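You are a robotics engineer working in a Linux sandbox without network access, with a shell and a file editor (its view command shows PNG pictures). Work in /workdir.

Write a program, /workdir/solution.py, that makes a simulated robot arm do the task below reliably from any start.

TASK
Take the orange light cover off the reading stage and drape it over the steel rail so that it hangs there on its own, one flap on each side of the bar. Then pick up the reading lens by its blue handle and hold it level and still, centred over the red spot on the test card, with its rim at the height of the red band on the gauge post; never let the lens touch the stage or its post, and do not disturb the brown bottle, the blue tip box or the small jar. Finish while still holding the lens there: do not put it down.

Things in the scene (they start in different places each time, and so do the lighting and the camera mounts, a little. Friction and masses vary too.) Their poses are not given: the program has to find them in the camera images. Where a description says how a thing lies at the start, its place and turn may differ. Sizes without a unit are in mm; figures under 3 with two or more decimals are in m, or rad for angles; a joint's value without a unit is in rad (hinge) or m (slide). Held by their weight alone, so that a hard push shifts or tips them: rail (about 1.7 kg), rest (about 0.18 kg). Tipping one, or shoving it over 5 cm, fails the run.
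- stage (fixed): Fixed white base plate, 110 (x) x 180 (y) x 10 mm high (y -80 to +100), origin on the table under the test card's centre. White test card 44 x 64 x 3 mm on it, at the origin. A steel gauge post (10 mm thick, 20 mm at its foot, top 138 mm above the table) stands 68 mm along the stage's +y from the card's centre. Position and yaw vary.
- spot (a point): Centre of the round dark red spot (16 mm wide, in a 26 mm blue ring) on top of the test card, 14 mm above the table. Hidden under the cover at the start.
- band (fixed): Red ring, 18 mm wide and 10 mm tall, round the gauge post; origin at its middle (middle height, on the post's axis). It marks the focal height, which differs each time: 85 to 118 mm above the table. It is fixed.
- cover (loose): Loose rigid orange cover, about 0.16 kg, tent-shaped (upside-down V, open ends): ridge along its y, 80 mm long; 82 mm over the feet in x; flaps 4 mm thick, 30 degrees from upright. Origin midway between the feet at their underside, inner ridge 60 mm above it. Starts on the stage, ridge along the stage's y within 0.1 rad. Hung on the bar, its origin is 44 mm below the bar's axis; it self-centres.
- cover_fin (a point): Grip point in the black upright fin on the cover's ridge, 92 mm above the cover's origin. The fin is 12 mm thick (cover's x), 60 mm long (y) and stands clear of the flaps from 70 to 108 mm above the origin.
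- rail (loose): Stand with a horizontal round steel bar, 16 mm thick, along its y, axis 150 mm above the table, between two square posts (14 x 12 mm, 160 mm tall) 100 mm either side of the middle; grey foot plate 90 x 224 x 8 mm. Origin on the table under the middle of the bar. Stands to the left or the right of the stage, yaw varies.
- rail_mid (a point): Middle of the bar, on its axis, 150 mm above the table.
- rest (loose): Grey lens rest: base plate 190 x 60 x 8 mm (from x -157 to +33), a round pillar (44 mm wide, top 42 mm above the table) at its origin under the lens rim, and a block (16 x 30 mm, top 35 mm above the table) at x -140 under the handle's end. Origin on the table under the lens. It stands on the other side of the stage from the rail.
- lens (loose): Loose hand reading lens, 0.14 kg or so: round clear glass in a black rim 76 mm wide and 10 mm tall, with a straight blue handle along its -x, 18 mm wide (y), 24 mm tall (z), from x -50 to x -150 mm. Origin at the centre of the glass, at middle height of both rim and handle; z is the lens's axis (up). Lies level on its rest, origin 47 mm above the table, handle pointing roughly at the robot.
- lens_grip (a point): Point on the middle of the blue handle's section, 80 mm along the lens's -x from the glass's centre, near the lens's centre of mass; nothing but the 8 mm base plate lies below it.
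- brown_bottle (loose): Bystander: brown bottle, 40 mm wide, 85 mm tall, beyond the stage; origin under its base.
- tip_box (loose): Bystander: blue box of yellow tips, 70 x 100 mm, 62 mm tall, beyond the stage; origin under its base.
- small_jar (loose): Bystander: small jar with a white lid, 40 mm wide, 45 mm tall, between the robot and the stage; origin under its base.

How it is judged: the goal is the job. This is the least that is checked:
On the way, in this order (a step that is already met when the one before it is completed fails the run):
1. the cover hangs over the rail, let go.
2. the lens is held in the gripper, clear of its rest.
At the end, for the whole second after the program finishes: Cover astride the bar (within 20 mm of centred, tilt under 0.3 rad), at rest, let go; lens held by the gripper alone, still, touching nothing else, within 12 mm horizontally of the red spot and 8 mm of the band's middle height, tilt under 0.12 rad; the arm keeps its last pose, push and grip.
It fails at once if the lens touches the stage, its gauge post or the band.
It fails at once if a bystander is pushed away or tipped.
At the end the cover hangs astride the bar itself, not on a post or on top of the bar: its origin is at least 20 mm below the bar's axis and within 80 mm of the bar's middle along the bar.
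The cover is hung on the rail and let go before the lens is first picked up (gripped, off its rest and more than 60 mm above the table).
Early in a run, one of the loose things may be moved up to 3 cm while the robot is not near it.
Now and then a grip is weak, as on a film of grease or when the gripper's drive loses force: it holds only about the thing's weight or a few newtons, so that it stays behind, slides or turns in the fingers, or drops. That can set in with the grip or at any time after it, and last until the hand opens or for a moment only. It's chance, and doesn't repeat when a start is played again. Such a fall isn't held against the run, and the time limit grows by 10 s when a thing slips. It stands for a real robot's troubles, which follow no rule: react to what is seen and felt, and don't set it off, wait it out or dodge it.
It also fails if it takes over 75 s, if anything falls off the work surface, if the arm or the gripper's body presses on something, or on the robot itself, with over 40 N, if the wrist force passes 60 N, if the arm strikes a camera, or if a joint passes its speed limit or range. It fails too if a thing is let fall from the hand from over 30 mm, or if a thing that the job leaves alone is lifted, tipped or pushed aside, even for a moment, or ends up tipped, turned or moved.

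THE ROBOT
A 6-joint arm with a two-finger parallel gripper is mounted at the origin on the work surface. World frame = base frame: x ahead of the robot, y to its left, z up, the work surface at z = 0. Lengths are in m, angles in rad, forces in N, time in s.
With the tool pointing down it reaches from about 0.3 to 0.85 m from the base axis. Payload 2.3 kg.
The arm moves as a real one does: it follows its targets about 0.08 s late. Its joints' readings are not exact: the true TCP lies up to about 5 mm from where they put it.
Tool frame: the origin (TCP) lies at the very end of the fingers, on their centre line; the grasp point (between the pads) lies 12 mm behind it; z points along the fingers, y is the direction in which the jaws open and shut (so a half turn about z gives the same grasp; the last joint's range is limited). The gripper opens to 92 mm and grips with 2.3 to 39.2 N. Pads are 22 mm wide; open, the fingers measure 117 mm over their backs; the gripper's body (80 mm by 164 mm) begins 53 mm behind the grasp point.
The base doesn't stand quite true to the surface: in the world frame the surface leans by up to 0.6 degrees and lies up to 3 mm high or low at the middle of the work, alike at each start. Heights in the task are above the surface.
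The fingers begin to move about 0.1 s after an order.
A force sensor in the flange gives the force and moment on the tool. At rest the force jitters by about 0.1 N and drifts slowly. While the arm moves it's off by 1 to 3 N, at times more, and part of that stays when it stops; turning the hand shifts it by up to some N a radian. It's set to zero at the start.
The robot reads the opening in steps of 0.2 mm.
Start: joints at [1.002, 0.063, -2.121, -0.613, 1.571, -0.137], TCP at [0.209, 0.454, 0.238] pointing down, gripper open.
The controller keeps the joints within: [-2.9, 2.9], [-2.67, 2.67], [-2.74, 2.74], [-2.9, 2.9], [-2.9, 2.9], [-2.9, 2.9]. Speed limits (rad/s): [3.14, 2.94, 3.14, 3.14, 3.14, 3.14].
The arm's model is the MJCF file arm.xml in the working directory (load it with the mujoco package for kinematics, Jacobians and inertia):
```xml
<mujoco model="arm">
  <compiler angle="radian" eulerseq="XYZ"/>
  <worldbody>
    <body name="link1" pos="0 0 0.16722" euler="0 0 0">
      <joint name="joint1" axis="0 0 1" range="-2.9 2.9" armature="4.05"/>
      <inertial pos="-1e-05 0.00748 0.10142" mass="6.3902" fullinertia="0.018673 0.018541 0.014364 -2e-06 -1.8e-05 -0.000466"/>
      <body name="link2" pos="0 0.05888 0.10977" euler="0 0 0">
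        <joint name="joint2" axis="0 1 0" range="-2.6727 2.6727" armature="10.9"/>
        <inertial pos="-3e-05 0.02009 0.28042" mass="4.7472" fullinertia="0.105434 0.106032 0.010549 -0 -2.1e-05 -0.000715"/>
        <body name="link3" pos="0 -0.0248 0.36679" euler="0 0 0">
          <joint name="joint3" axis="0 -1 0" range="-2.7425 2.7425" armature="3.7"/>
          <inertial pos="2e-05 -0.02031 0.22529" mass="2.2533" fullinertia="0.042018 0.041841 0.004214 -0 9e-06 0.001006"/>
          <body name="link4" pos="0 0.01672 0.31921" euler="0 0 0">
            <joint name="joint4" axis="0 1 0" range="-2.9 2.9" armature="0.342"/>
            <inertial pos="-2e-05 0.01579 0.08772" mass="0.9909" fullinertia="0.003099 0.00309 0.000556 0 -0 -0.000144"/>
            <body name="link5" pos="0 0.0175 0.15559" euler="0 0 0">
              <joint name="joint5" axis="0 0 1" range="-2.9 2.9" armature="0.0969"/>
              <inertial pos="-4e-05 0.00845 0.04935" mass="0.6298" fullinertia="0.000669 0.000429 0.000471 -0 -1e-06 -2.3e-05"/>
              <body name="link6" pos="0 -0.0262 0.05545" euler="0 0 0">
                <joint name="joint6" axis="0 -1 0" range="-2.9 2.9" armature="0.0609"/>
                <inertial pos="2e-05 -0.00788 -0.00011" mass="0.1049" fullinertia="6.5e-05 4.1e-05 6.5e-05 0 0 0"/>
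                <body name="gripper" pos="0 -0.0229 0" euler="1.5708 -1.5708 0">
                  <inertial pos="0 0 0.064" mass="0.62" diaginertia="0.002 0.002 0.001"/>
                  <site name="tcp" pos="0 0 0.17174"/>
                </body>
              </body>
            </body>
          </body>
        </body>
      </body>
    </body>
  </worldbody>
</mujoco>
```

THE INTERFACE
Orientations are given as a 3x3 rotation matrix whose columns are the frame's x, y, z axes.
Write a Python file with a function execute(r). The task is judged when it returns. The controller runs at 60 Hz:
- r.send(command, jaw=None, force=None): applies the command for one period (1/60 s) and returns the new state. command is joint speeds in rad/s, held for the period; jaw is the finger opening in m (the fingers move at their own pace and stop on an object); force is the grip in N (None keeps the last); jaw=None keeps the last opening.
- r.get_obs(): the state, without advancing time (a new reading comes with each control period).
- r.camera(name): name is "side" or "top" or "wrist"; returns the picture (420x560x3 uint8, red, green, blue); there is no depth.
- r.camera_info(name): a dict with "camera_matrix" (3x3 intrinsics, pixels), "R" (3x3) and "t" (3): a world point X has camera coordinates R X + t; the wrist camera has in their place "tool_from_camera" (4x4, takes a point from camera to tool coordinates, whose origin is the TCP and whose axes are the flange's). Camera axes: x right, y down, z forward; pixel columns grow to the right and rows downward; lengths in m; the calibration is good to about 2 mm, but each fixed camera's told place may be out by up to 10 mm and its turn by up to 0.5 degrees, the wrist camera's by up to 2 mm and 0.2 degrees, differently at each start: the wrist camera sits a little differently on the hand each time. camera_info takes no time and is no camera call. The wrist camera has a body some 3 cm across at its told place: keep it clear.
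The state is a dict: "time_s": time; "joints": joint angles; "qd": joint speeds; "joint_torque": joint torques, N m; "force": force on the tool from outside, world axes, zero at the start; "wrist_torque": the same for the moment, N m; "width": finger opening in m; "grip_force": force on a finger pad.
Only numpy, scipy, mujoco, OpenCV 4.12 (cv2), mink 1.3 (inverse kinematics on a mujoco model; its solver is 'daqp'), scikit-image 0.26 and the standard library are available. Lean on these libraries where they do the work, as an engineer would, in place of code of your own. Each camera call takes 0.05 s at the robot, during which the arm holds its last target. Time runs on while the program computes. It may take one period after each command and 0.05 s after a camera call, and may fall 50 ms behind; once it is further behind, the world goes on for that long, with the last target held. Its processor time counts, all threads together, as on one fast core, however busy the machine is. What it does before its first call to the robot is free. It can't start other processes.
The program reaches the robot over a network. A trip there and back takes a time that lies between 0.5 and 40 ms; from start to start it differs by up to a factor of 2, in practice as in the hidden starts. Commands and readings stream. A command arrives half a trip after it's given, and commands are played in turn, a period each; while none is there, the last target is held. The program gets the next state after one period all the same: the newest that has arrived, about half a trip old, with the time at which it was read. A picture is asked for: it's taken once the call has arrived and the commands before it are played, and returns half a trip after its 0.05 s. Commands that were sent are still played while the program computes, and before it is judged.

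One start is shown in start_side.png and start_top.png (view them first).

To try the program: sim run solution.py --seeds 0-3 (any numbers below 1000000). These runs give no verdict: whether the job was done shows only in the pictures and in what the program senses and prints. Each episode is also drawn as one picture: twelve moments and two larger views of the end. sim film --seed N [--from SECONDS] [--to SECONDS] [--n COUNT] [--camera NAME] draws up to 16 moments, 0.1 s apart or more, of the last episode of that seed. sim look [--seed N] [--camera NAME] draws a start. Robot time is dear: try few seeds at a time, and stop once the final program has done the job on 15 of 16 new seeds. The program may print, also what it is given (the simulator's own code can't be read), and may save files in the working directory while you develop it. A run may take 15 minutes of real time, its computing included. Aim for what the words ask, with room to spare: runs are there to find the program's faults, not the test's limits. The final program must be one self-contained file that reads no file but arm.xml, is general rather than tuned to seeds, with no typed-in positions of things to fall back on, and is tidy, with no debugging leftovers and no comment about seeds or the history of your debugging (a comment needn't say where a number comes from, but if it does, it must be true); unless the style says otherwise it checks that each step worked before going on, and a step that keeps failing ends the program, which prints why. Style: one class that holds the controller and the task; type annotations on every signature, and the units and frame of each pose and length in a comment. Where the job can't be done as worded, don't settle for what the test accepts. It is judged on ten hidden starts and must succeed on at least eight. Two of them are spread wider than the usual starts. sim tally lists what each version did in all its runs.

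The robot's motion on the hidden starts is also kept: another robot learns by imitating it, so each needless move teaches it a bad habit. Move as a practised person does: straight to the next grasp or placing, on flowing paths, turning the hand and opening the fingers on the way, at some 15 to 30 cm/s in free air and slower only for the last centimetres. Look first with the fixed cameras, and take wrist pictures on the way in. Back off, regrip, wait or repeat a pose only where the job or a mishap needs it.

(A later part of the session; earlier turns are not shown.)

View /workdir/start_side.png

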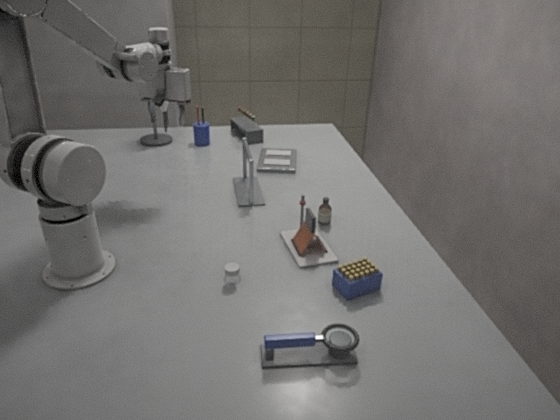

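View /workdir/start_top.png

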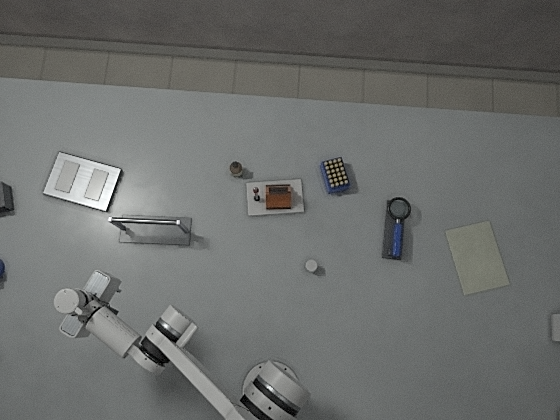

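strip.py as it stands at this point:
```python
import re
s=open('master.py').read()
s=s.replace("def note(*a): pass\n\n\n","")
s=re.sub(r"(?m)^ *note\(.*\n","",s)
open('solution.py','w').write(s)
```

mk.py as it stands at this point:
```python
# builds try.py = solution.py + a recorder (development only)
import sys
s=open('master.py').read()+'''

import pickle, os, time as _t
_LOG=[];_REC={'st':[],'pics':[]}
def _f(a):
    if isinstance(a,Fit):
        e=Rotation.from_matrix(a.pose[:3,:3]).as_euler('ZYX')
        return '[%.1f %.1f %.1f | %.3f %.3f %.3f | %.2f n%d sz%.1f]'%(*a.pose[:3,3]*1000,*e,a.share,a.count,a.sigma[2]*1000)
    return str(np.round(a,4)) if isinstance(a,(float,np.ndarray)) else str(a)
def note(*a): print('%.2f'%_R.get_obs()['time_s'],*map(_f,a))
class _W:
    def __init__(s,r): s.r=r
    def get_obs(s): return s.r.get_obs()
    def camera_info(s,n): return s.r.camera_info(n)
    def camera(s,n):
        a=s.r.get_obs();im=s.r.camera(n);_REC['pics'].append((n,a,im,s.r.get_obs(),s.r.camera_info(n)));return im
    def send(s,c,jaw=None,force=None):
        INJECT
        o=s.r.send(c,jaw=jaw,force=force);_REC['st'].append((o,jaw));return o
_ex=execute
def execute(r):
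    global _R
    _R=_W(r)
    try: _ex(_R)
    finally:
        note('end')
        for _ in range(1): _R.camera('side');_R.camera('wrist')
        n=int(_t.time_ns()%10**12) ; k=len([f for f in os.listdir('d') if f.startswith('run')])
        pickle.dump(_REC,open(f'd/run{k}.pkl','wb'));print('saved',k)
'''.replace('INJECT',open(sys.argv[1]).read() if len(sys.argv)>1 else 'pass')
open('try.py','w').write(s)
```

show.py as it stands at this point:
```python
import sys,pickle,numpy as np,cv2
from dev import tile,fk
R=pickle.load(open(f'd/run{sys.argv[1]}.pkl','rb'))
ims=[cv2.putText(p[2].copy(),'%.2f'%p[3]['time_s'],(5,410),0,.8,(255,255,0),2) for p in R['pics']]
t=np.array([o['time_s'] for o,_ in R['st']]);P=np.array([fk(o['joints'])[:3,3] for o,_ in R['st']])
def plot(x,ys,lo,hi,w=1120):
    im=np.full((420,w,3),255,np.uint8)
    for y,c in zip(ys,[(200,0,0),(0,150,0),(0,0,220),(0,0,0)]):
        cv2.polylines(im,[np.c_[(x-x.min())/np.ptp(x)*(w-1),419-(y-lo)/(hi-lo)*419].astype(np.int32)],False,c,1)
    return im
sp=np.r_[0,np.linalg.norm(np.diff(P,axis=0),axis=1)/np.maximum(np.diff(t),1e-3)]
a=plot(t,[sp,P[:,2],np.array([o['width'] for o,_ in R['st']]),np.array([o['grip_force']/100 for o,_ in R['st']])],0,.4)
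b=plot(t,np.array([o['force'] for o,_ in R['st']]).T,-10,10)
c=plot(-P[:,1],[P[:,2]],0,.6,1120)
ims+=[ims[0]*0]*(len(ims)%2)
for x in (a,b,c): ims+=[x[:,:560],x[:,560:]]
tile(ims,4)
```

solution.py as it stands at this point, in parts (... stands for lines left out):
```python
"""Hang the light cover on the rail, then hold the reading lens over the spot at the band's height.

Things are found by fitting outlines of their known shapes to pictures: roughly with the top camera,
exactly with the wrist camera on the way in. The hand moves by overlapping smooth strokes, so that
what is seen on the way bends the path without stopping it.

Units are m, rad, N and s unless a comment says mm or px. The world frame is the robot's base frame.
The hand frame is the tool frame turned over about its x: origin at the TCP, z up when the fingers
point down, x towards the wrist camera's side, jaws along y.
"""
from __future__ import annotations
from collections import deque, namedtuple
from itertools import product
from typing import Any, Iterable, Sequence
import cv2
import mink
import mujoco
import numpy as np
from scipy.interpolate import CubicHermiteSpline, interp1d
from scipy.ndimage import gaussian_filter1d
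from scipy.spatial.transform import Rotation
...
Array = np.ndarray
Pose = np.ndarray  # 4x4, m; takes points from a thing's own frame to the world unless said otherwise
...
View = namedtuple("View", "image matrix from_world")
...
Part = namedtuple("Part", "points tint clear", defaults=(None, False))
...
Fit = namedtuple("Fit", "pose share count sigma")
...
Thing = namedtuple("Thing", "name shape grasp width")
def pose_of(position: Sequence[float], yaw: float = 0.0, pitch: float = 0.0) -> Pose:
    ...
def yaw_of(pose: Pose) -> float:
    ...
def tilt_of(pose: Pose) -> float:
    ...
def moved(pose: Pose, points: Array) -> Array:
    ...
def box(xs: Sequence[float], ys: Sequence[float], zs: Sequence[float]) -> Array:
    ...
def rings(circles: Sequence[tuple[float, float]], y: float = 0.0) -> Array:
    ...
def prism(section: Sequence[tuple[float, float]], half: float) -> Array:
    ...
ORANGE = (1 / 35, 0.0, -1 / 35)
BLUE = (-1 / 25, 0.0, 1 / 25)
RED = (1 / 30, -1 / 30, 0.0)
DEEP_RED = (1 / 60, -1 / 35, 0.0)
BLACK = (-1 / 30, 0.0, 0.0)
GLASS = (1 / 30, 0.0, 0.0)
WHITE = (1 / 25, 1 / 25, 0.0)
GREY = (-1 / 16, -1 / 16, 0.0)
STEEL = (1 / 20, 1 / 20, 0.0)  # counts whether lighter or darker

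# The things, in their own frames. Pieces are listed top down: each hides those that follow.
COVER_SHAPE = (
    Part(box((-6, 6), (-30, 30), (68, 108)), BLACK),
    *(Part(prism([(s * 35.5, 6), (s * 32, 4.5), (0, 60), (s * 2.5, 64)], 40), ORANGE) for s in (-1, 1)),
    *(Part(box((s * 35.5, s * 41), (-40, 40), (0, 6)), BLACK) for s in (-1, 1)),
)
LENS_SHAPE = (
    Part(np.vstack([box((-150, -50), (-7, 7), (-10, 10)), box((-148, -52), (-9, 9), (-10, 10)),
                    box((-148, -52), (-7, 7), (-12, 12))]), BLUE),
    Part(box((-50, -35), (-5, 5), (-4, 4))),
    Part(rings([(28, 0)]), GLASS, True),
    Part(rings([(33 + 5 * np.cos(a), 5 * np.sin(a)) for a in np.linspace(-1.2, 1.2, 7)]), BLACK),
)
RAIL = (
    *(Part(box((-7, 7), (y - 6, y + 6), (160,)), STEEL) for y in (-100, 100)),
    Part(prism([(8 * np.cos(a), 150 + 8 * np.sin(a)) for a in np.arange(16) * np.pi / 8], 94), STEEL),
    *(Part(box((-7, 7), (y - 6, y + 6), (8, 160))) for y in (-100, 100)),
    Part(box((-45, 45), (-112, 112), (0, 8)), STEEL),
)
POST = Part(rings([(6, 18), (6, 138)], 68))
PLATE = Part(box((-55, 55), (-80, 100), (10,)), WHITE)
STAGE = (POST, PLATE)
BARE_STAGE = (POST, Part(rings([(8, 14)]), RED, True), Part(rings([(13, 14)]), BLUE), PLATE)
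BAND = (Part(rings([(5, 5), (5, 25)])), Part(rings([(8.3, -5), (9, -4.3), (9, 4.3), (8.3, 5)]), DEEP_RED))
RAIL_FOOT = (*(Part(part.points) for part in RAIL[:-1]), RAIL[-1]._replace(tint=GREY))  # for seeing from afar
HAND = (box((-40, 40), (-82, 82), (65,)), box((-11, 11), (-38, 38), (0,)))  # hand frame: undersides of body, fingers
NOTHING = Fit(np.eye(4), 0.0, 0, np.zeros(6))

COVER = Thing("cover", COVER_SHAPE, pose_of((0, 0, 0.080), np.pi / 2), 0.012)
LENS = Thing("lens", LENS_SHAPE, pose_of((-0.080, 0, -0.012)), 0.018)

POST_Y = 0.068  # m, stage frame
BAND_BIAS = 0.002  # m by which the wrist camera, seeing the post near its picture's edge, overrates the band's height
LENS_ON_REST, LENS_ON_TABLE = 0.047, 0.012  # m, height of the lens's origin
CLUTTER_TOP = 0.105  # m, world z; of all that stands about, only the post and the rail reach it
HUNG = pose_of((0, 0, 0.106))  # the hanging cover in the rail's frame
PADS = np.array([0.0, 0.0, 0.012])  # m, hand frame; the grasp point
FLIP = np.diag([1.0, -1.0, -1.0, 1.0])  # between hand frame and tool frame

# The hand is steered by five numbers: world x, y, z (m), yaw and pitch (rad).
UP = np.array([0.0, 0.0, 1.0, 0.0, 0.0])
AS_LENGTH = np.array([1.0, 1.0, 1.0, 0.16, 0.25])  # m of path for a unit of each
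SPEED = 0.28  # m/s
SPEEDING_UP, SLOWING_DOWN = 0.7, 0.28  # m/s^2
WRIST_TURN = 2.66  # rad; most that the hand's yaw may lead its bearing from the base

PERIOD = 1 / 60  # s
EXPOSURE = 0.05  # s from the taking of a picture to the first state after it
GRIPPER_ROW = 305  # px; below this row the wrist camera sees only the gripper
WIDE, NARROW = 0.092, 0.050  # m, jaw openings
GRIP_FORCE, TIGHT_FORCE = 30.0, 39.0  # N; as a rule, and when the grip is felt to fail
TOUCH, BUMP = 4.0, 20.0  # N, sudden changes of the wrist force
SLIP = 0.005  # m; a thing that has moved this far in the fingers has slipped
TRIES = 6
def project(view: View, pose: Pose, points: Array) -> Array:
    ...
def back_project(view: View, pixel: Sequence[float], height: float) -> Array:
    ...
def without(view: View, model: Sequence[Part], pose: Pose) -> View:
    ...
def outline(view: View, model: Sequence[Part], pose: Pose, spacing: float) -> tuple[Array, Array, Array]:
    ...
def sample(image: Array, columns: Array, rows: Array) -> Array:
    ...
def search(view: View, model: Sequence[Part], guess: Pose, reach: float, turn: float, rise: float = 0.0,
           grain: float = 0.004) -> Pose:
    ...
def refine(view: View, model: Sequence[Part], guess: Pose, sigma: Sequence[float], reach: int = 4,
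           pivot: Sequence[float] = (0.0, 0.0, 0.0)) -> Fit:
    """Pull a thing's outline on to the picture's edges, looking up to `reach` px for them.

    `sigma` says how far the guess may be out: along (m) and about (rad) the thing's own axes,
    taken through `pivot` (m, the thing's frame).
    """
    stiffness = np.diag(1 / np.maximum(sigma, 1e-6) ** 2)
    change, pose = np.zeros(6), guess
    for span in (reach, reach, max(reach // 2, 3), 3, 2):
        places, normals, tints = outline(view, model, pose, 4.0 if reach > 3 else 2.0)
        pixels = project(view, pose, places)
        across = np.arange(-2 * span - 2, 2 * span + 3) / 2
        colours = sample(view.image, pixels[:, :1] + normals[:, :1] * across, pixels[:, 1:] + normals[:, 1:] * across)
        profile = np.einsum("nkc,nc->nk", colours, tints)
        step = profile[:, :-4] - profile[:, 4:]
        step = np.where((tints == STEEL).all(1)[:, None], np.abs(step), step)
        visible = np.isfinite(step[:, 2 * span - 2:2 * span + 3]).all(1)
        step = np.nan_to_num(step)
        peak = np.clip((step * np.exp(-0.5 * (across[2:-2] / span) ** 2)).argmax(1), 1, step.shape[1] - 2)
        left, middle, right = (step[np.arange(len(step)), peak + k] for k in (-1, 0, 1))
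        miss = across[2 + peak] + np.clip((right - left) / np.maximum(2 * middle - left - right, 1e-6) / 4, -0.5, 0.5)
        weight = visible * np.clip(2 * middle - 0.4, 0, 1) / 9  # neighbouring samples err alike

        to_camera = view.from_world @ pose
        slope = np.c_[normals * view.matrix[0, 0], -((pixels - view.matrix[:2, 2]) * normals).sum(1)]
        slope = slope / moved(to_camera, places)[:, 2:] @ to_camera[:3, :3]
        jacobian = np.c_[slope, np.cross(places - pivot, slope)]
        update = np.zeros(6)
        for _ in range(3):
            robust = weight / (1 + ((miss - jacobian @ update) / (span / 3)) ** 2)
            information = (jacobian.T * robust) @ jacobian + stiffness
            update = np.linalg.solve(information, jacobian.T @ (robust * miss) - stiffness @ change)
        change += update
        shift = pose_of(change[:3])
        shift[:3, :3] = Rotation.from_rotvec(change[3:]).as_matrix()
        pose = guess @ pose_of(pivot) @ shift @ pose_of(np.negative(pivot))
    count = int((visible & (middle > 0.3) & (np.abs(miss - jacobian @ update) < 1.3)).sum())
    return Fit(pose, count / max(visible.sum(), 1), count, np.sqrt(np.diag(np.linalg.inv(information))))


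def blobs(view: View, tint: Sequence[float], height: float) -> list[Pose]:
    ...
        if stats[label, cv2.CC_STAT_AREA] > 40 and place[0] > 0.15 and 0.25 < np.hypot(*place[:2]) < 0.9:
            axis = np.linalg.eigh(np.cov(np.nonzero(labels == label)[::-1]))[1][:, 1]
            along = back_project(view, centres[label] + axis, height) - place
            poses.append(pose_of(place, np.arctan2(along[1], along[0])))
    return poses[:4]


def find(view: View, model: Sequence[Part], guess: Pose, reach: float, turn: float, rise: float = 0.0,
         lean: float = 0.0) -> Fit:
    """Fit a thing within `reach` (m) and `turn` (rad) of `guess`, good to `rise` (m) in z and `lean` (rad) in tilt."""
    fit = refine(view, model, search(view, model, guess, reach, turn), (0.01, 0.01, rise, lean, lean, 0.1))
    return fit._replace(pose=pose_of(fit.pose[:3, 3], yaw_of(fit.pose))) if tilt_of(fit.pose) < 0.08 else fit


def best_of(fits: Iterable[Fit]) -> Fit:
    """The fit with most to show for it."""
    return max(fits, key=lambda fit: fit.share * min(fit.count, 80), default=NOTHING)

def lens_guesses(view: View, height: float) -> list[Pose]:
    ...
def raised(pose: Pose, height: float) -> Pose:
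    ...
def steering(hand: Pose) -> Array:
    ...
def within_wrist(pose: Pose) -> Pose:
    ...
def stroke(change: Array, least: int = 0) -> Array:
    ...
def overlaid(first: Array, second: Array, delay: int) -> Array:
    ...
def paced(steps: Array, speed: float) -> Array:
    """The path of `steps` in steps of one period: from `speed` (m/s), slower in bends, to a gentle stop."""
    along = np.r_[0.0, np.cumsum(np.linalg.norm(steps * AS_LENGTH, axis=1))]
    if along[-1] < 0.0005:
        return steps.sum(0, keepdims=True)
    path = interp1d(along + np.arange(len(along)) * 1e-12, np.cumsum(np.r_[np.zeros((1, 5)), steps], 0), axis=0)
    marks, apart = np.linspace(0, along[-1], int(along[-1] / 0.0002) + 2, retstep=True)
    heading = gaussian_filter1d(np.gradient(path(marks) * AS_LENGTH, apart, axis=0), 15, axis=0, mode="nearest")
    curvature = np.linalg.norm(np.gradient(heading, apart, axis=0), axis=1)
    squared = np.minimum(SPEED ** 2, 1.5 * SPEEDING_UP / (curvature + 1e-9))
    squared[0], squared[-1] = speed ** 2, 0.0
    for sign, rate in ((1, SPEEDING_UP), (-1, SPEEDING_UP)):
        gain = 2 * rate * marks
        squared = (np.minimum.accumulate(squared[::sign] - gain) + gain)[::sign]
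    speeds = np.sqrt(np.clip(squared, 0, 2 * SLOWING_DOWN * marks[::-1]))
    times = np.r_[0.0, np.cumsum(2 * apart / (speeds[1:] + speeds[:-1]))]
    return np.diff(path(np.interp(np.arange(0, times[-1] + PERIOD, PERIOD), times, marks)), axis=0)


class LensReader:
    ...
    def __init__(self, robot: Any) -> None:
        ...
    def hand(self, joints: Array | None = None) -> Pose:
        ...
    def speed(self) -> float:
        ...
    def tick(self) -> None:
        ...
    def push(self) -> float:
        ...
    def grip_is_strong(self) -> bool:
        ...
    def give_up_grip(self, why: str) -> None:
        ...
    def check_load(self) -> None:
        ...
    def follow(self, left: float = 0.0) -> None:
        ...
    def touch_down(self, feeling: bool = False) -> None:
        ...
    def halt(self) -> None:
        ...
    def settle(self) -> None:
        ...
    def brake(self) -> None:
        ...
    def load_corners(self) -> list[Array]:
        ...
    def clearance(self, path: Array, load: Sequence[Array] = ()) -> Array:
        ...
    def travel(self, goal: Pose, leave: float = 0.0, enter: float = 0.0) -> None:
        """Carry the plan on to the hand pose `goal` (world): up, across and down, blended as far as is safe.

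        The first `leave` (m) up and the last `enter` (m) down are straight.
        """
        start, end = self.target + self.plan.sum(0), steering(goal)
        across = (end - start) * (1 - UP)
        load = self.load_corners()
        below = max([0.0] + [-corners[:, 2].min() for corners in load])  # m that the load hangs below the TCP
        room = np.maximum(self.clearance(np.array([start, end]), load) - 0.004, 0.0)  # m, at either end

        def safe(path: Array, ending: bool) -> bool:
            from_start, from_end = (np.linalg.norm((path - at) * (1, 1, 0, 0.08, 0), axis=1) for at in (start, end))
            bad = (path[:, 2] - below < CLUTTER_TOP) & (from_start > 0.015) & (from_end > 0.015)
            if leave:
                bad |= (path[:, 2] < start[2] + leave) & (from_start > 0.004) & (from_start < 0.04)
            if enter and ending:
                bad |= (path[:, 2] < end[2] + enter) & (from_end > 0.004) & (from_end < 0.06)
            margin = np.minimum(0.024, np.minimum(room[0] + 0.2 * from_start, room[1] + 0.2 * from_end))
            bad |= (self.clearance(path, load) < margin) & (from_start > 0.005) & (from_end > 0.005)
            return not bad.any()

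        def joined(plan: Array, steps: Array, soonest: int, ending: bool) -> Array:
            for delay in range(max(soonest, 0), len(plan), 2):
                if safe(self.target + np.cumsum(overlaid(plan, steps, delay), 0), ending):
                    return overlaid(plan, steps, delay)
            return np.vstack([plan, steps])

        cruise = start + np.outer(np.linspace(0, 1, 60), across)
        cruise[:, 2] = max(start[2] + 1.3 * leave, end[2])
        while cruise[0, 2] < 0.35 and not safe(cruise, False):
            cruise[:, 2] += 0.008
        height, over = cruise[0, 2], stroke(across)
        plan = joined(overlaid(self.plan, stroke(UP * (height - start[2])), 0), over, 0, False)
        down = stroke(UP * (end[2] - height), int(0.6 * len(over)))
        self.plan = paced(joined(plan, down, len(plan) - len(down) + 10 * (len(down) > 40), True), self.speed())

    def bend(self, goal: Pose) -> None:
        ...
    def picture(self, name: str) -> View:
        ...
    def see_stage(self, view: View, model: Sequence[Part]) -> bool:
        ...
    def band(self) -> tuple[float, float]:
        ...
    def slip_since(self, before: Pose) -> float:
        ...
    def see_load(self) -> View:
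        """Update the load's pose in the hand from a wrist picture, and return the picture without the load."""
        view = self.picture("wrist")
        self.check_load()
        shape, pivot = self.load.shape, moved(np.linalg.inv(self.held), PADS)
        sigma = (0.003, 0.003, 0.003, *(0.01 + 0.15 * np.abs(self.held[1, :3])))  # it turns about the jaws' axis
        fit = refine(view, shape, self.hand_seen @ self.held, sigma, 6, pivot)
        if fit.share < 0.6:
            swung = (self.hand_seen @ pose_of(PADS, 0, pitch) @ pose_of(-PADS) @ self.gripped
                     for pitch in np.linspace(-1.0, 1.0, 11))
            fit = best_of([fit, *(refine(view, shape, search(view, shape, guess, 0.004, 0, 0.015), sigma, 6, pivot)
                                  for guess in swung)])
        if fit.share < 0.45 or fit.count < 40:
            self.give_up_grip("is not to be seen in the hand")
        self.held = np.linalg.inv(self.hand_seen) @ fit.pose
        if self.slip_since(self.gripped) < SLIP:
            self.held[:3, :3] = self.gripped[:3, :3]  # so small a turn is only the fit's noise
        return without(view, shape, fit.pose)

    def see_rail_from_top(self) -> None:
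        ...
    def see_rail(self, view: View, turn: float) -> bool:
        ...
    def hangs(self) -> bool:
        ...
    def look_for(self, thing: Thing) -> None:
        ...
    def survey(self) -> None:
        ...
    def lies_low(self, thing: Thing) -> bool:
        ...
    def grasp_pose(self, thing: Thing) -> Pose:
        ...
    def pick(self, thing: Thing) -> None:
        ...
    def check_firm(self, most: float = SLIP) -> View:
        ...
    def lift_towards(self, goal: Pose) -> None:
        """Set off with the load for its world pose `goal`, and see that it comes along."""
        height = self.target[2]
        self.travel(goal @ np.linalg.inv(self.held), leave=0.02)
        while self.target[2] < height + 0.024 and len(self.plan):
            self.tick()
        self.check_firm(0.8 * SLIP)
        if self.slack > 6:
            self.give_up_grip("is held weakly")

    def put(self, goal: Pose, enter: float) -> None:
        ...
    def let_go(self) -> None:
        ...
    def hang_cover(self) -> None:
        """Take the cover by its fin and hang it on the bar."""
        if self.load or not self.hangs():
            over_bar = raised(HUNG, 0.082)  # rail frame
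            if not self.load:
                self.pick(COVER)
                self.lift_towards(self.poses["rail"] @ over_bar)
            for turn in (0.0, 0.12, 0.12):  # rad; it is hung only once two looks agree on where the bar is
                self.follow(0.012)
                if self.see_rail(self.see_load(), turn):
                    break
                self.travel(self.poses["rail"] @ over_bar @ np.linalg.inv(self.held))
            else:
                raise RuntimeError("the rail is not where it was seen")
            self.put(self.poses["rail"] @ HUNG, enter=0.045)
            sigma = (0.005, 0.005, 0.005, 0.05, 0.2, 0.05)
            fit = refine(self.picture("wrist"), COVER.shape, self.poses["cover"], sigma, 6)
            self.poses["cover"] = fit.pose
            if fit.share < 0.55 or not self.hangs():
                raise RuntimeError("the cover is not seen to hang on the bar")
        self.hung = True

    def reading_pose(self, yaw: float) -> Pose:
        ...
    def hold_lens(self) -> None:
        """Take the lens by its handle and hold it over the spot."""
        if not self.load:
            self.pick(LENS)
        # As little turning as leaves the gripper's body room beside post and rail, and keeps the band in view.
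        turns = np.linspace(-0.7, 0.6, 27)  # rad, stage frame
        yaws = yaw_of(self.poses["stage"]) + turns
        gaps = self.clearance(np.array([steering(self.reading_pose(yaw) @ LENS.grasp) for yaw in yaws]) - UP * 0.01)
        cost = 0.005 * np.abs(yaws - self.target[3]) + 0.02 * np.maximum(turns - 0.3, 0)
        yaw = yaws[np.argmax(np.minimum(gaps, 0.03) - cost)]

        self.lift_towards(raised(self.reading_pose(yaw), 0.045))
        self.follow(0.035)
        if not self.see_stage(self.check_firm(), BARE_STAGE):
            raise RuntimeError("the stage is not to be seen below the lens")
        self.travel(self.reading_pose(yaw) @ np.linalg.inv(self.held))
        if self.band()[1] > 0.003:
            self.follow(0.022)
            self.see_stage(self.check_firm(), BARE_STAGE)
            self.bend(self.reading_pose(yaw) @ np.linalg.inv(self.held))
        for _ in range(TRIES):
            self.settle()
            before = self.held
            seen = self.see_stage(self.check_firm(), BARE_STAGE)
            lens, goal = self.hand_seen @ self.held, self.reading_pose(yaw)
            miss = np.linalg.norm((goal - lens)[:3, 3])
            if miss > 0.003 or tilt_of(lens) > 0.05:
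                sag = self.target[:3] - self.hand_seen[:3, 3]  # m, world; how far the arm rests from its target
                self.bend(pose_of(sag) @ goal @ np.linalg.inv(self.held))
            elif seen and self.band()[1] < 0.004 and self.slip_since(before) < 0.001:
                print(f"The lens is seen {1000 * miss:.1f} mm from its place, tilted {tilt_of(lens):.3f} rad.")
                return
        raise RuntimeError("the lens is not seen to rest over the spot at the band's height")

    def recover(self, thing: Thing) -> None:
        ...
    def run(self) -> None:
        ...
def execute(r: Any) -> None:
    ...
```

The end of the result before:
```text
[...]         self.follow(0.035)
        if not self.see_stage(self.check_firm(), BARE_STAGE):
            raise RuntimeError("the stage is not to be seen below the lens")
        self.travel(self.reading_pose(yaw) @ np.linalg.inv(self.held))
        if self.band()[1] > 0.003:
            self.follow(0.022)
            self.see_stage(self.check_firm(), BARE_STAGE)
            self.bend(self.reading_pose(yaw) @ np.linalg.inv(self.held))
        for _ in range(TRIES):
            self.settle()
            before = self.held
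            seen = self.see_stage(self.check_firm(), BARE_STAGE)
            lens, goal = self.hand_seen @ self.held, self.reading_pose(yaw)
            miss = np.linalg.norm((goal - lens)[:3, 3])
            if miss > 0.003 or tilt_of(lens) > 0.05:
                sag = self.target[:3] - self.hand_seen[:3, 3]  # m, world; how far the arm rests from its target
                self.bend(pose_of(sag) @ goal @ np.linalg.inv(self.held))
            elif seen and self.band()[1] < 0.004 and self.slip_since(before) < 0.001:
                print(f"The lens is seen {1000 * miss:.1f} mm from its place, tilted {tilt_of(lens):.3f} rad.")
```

```bash
cd /workdir; python - <<'E'
s=open('master.py').read()
def rep(a,b):
    global s
    assert s.count(a)==1,a
    s=s.replace(a,b)
rep("what is seen on the way bends the path without stopping it.","what is seen on the way just bends the path. A thing that slips is put back, or found, and taken again.")
rep('''HAND = (box((-40, 40), (-82, 82), (65,)), box((-11, 11), (-38, 38), (0,)))  # hand frame: undersides of body, fingers
''','''# The undersides of the fingers, the gripper's body and the wrist camera, in the hand frame.
HAND = (box((-11, 11), (-38, 38), (0,)), box((-40, 40), (-82, 82), (65,)), box((51, 86), (-30, 5), (134,)))
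''')
rep("# The things, in their own frames. Pieces","# The things, in mm in their own frames. Pieces")
rep("# m by which the wrist camera, seeing the post near its picture's edge, overrates the band's height","# m by which the wrist camera overrates the band's height")
rep("# m, world z; of all that stands about, only the post and the rail reach it","# m, world z; safely above the bystanders")
rep('''    for sign, rate in ((1, SPEEDING_UP), (-1, SPEEDING_UP)):
        gain = 2 * rate * marks
        squared = (np.minimum.accumulate(squared[::sign] - gain) + gain)[::sign]
''','''    gain = 2 * SPEEDING_UP * marks
    for way in (1, -1):  # limit the acceleration, then the braking for bends
        squared = (np.minimum.accumulate(squared[::way] - gain) + gain)[::way]
''')
rep('''        self.plan = paced(joined(plan, down, len(plan) - len(down) + 10 * (len(down) > 40), True), self.speed())
''','''        outlast = 10 if len(down) > 40 else 0  # steps; a long descent ends last, so that the path curves downwards
        self.plan = paced(joined(plan, down, len(plan) - len(down) + outlast, True), self.speed())
''')
rep('''        def safe(path: Array, ending: bool) -> bool:
''','''        def safe(path: Array, ending: bool) -> bool:
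            """Whether rows of steering numbers keep clear of everything, and if `ending` come in straight."""
''')
rep('''        def joined(plan: Array, steps: Array, soonest: int, ending: bool) -> Array:
''','''        def joined(plan: Array, steps: Array, soonest: int, ending: bool) -> Array:
            """The plan with `steps` laid over it as early as is safe, but not before step `soonest`."""
''')
rep('''            sigma = (0.005, 0.005, 0.005, 0.05, 0.2, 0.05)
''','''            sigma = (0.005, 0.005, 0.005, 0.05, 0.2, 0.05)  # m and rad, cover frame; it may rock about the bar
''')
rep("# it turns about the jaws' axis","# m, rad; turns about the jaw axis")
rep('''    stiffness = np.diag''','''    # Each round finds the nearest edge across the outline at every sample, then takes a robust Gauss-Newton step.
    stiffness = np.diag''')
rep('''def find(view: View, model: Sequence[Part], guess: Pose, reach: float, turn: float, rise: float = 0.0,
         lean: float = 0.0) -> Fit:
    """Fit a thing within `reach` (m) and `turn` (rad) of `guess`, good to `rise` (m) in z and `lean` (rad) in tilt."""''','''def find(view: View, model: Sequence[Part], guess: Pose, reach: float, turn: float, rise: float = 0.0,
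         lean: float = 0.0) -> Fit:
    """Fit a thing within `reach` (m) and `turn` (rad) of `guess`, good to `rise` (m) in z and `lean` (rad) in tilt.

    A thing that seems nearly level is taken to be level.
    """''')
rep("        height = self.target[2]\n","        height = self.target[2]  # m, world z\n")
rep("(goal - lens)[:3, 3])\n            note","(goal - lens)[:3, 3])  # m\n            note")
open('master.py','w').write(s)
E
python strip.py; awk 'length>120{print FILENAME": "FNR}' solution.py; python mk.py; sed -i 's/^WRIST_TURN = 2.66/WRIST_TURN = 2.3/' try.py; sim run try.py --seeds 49 | grep -vE '[0-9] (stage|slip|survey|grip|held) '; python show.py $(ls d | grep -c '^run' | awk '{print $1-1}')
```

View /workdir/v.png

```text
seed 49: ran (18.25 s, 0.23 s of it while the program computed)
  peaks (forces smoothed over 0.04 s; joint_speed as a share of its limit): {'wrist_N': 5.05, 'joint_speed': 0.37}
  printed:
    2.61 band [488.4 16.8 105.0 | 0.072 -0.000 -0.000 | 0.93 n26 sz7.3] 0.1059
    2.61 cover [488.8 -57.0 8.0 | -0.017 0.000 0.000 | 0.73 n107 sz3.0]
    3.78 toprail [475.1 -378.5 -0.8 | -2.809 0.000 0.000 | 0.82 n37 sz0.0]
    7.15 rail [474.4 -380.5 -0.9 | -2.810 0.000 -0.000 | 0.79 n148 sz1.0]
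    8.48 hung [2.1 1.1 1.6 | 0.006 -0.027 0.018 | 0.91 n165 sz1.6]
    11.73 lens [547.7 397.6 45.3 | 0.355 0.000 0.000 | 0.75 n139 sz1.7]
    15.60 band [487.0 15.9 112.0 | 0.072 0.000 0.000 | 0.68 n21 sz6.7] 0.1127
    16.06 band [486.8 17.0 104.7 | 0.071 -0.000 0.000 | 0.92 n48 sz1.8] 0.1067
    16.76 band [486.9 16.9 105.6 | 0.070 -0.000 0.000 | 1.00 n70 sz1.2] 0.1064
    16.76 miss [-0.0008  0.0005 -0.0004] 0.0035 29.8567
    The lens is seen 1.0 mm from its place, tilted 0.003 rad.
    Done: the cover hangs on the rail and the lens is held over the spot.
    16.76 end
    saved 23
seed 49 drawn, picture: /workdir/pics/film_28_49.png
1 run
```

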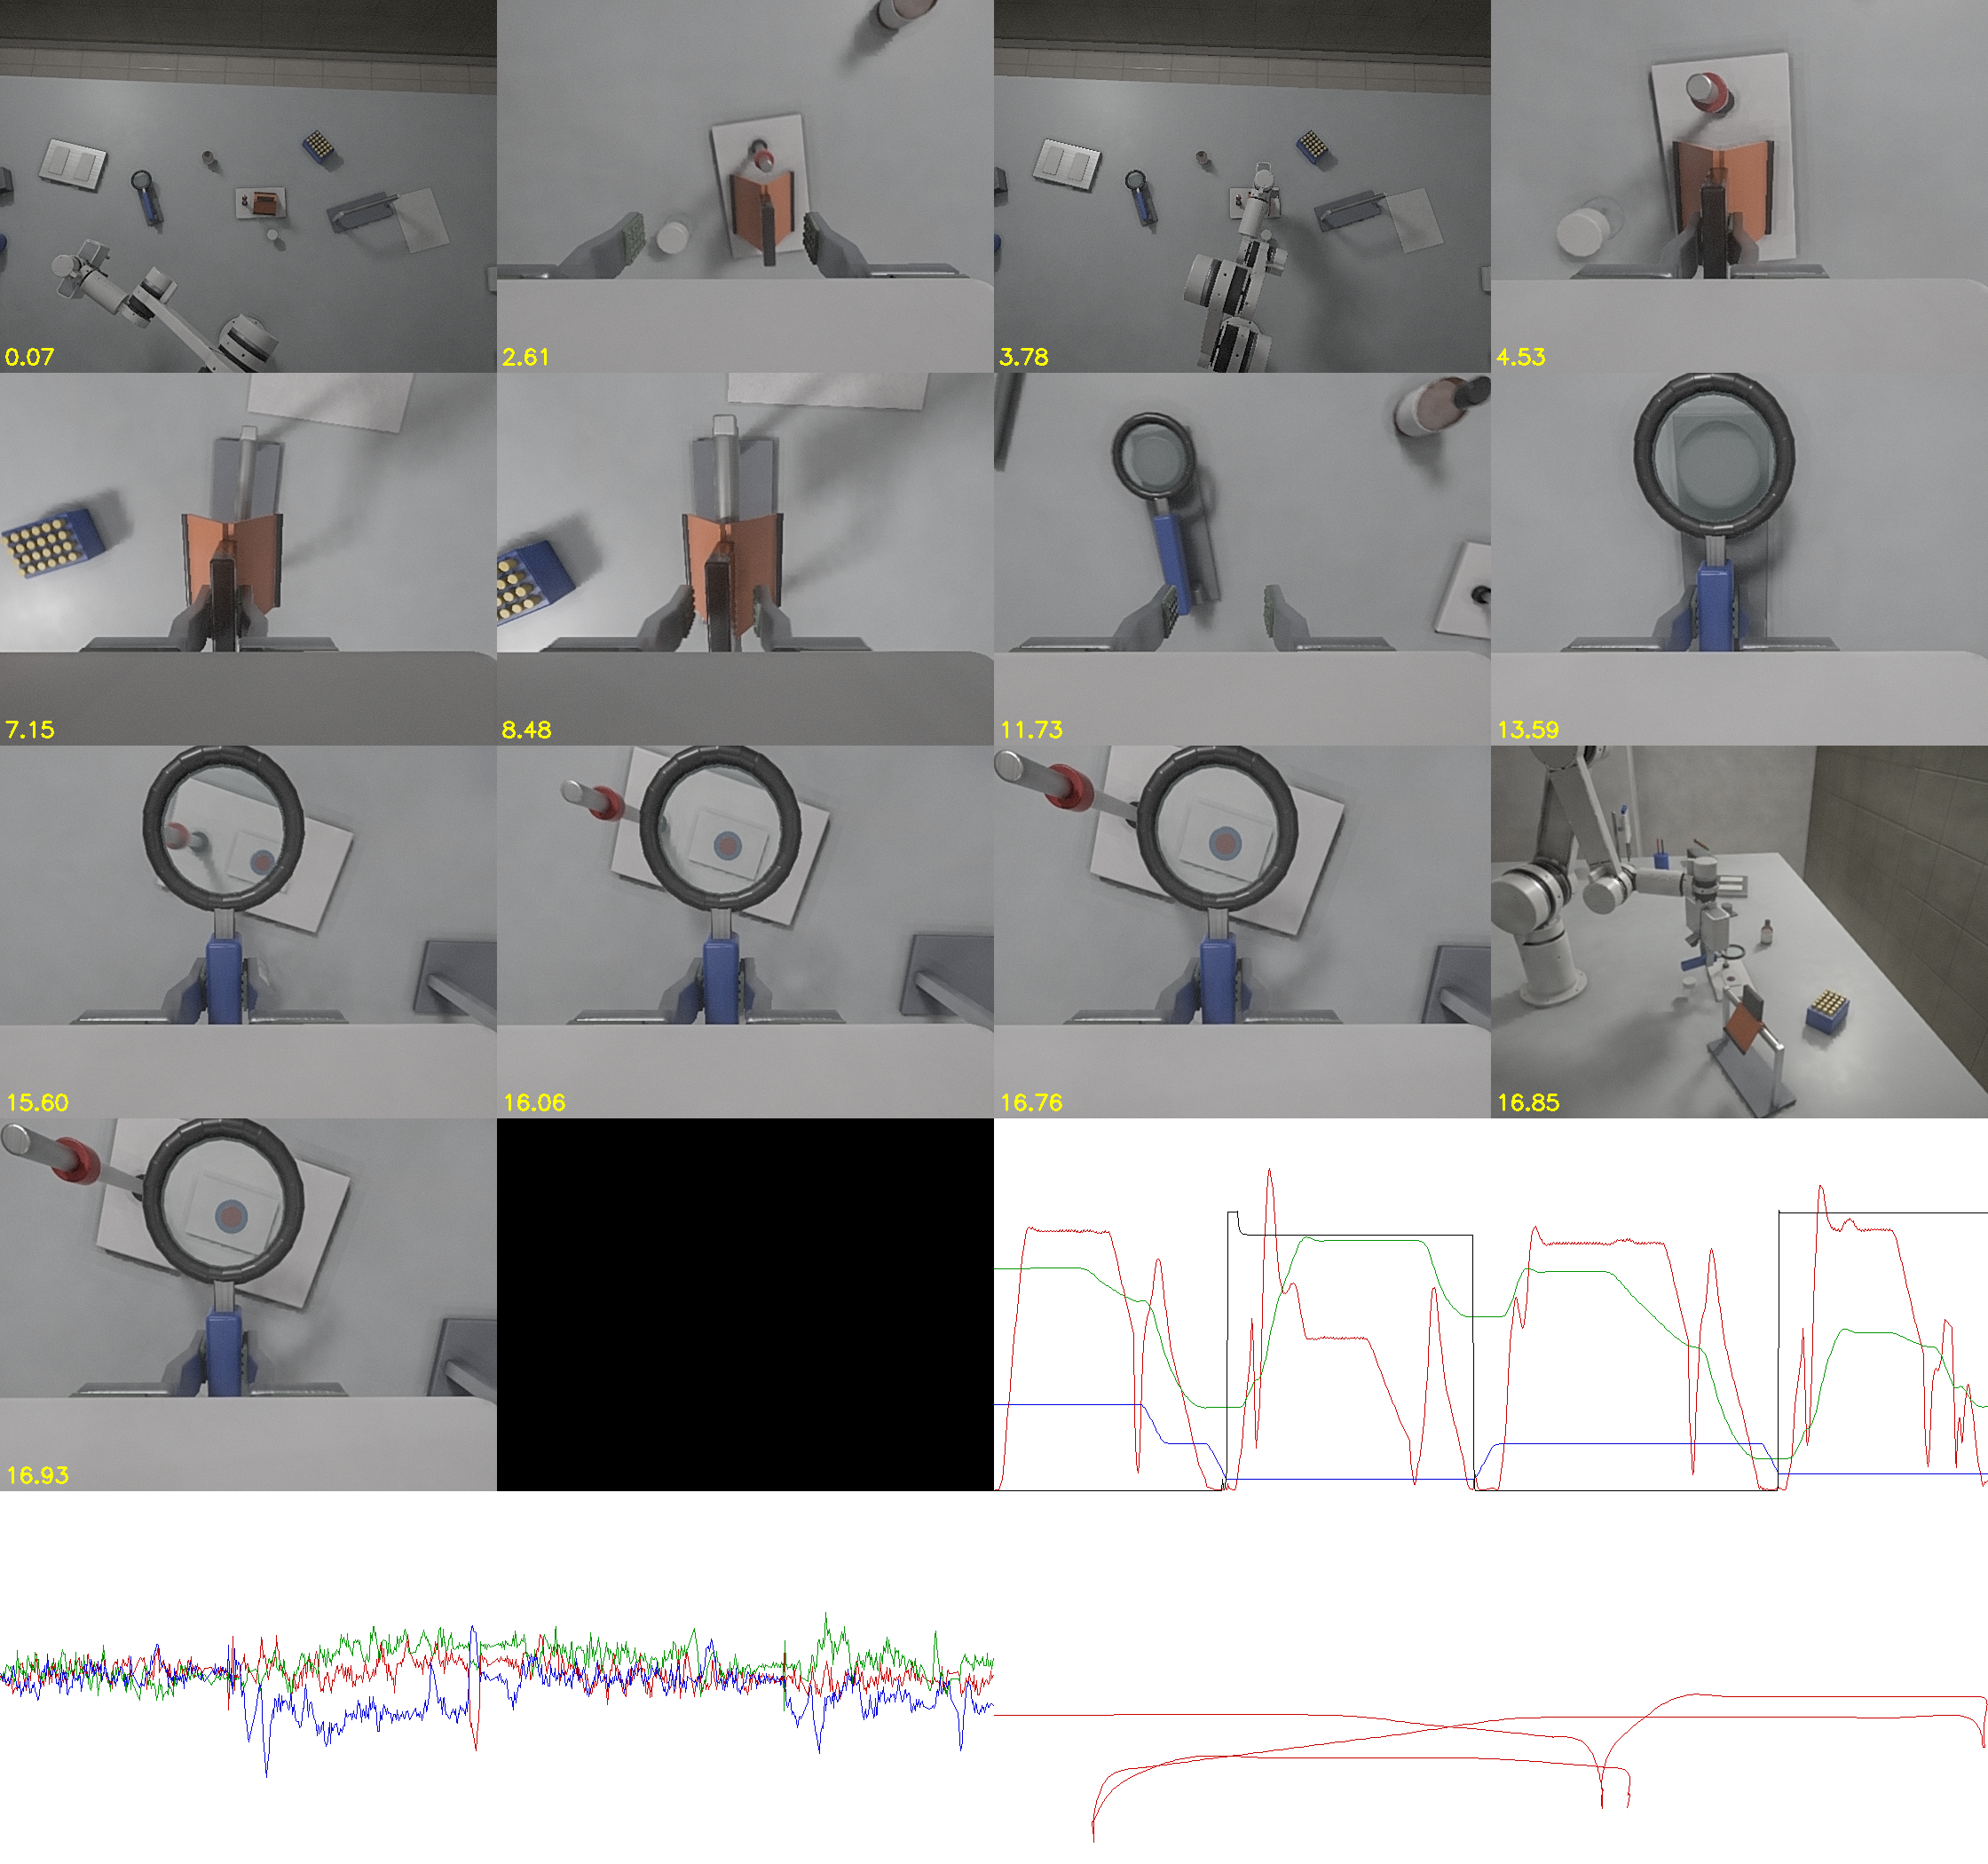

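```bash
cd /workdir; grep -c note solution.py; sim run solution.py --seeds 1000-1007 > f1.txt; grep -v 'printed\|drawn' f1.txt
```

```text
0
seed 1000: ran (16.07 s, 0.24 s of it while the program computed)
  peaks (forces smoothed over 0.04 s; joint_speed as a share of its limit): {'wrist_N': 3.48, 'joint_speed': 0.4}
    The lens is seen 1.1 mm from its place, tilted 0.004 rad.
    Done: the cover hangs on the rail and the lens is held over the spot.
seed 1001: ran (16.34 s, 0.27 s of it while the program computed)
  peaks (forces smoothed over 0.04 s; joint_speed as a share of its limit): {'wrist_N': 5.71, 'joint_speed': 0.41}
    The lens is seen 0.9 mm from its place, tilted 0.002 rad.
    Done: the cover hangs on the rail and the lens is held over the spot.
seed 1002: ran (15.63 s, 0.23 s of it while the program computed)
  peaks (forces smoothed over 0.04 s; joint_speed as a share of its limit): {'wrist_N': 3.27, 'joint_speed': 0.3}
    The lens is seen 2.0 mm from its place, tilted 0.002 rad.
    Done: the cover hangs on the rail and the lens is held over the spot.
seed 1003: ran (16.42 s, 0.25 s of it while the program computed)
  peaks (forces smoothed over 0.04 s; joint_speed as a share of its limit): {'wrist_N': 5.38, 'joint_speed': 0.37}
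    The lens is seen 1.9 mm from its place, tilted 0.003 rad.
    Done: the cover hangs on the rail and the lens is held over the spot.
seed 1004: ran (17.22 s, 0.19 s of it while the program computed)
  peaks (forces smoothed over 0.04 s; joint_speed as a share of its limit): {'wrist_N': 3.54, 'joint_speed': 0.31}
    The lens is seen 1.3 mm from its place, tilted 0.002 rad.
    Done: the cover hangs on the rail and the lens is held over the spot.
seed 1005: ran (13.26 s, 0.87 s of it while the program computed)
  peaks (forces smoothed over 0.04 s; joint_speed as a share of its limit): {'wrist_N': 3.01, 'joint_speed': 0.7}
    hang_cover, try 1: the cover is not seen to hang on the bar.
    hang_cover, try 2: the cover is nowhere to be seen in a pose it can be taken from.
    hang_cover, try 3: the cover is nowhere to be seen in a pose it can be taken from.
    hang_cover, try 4: the cover is nowhere to be seen in a pose it can be taken from.
    hang_cover, try 5: the cover is nowhere to be seen in a pose it can be taken from.
    hang_cover, try 6: the cover is nowhere to be seen in a pose it can be taken from.
    Stopped: hang_cover failed 6 times.
seed 1006: ran (15.76 s, 0.2 s of it while the program computed)
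  peaks (forces smoothed over 0.04 s; joint_speed as a share of its limit): {'wrist_N': 3.24, 'joint_speed': 0.4}
    The lens is seen 0.5 mm from its place, tilted 0.001 rad.
    Done: the cover hangs on the rail and the lens is held over the spot.
seed 1007: ran (15.51 s, 0.2 s of it while the program computed)
  peaks (forces smoothed over 0.04 s; joint_speed as a share of its limit): {'wrist_N': 3.65, 'joint_speed': 0.32}
    The lens is seen 1.1 mm from its place, tilted 0.002 rad.
    Done: the cover hangs on the rail and the lens is held over the spot.
8 run
```

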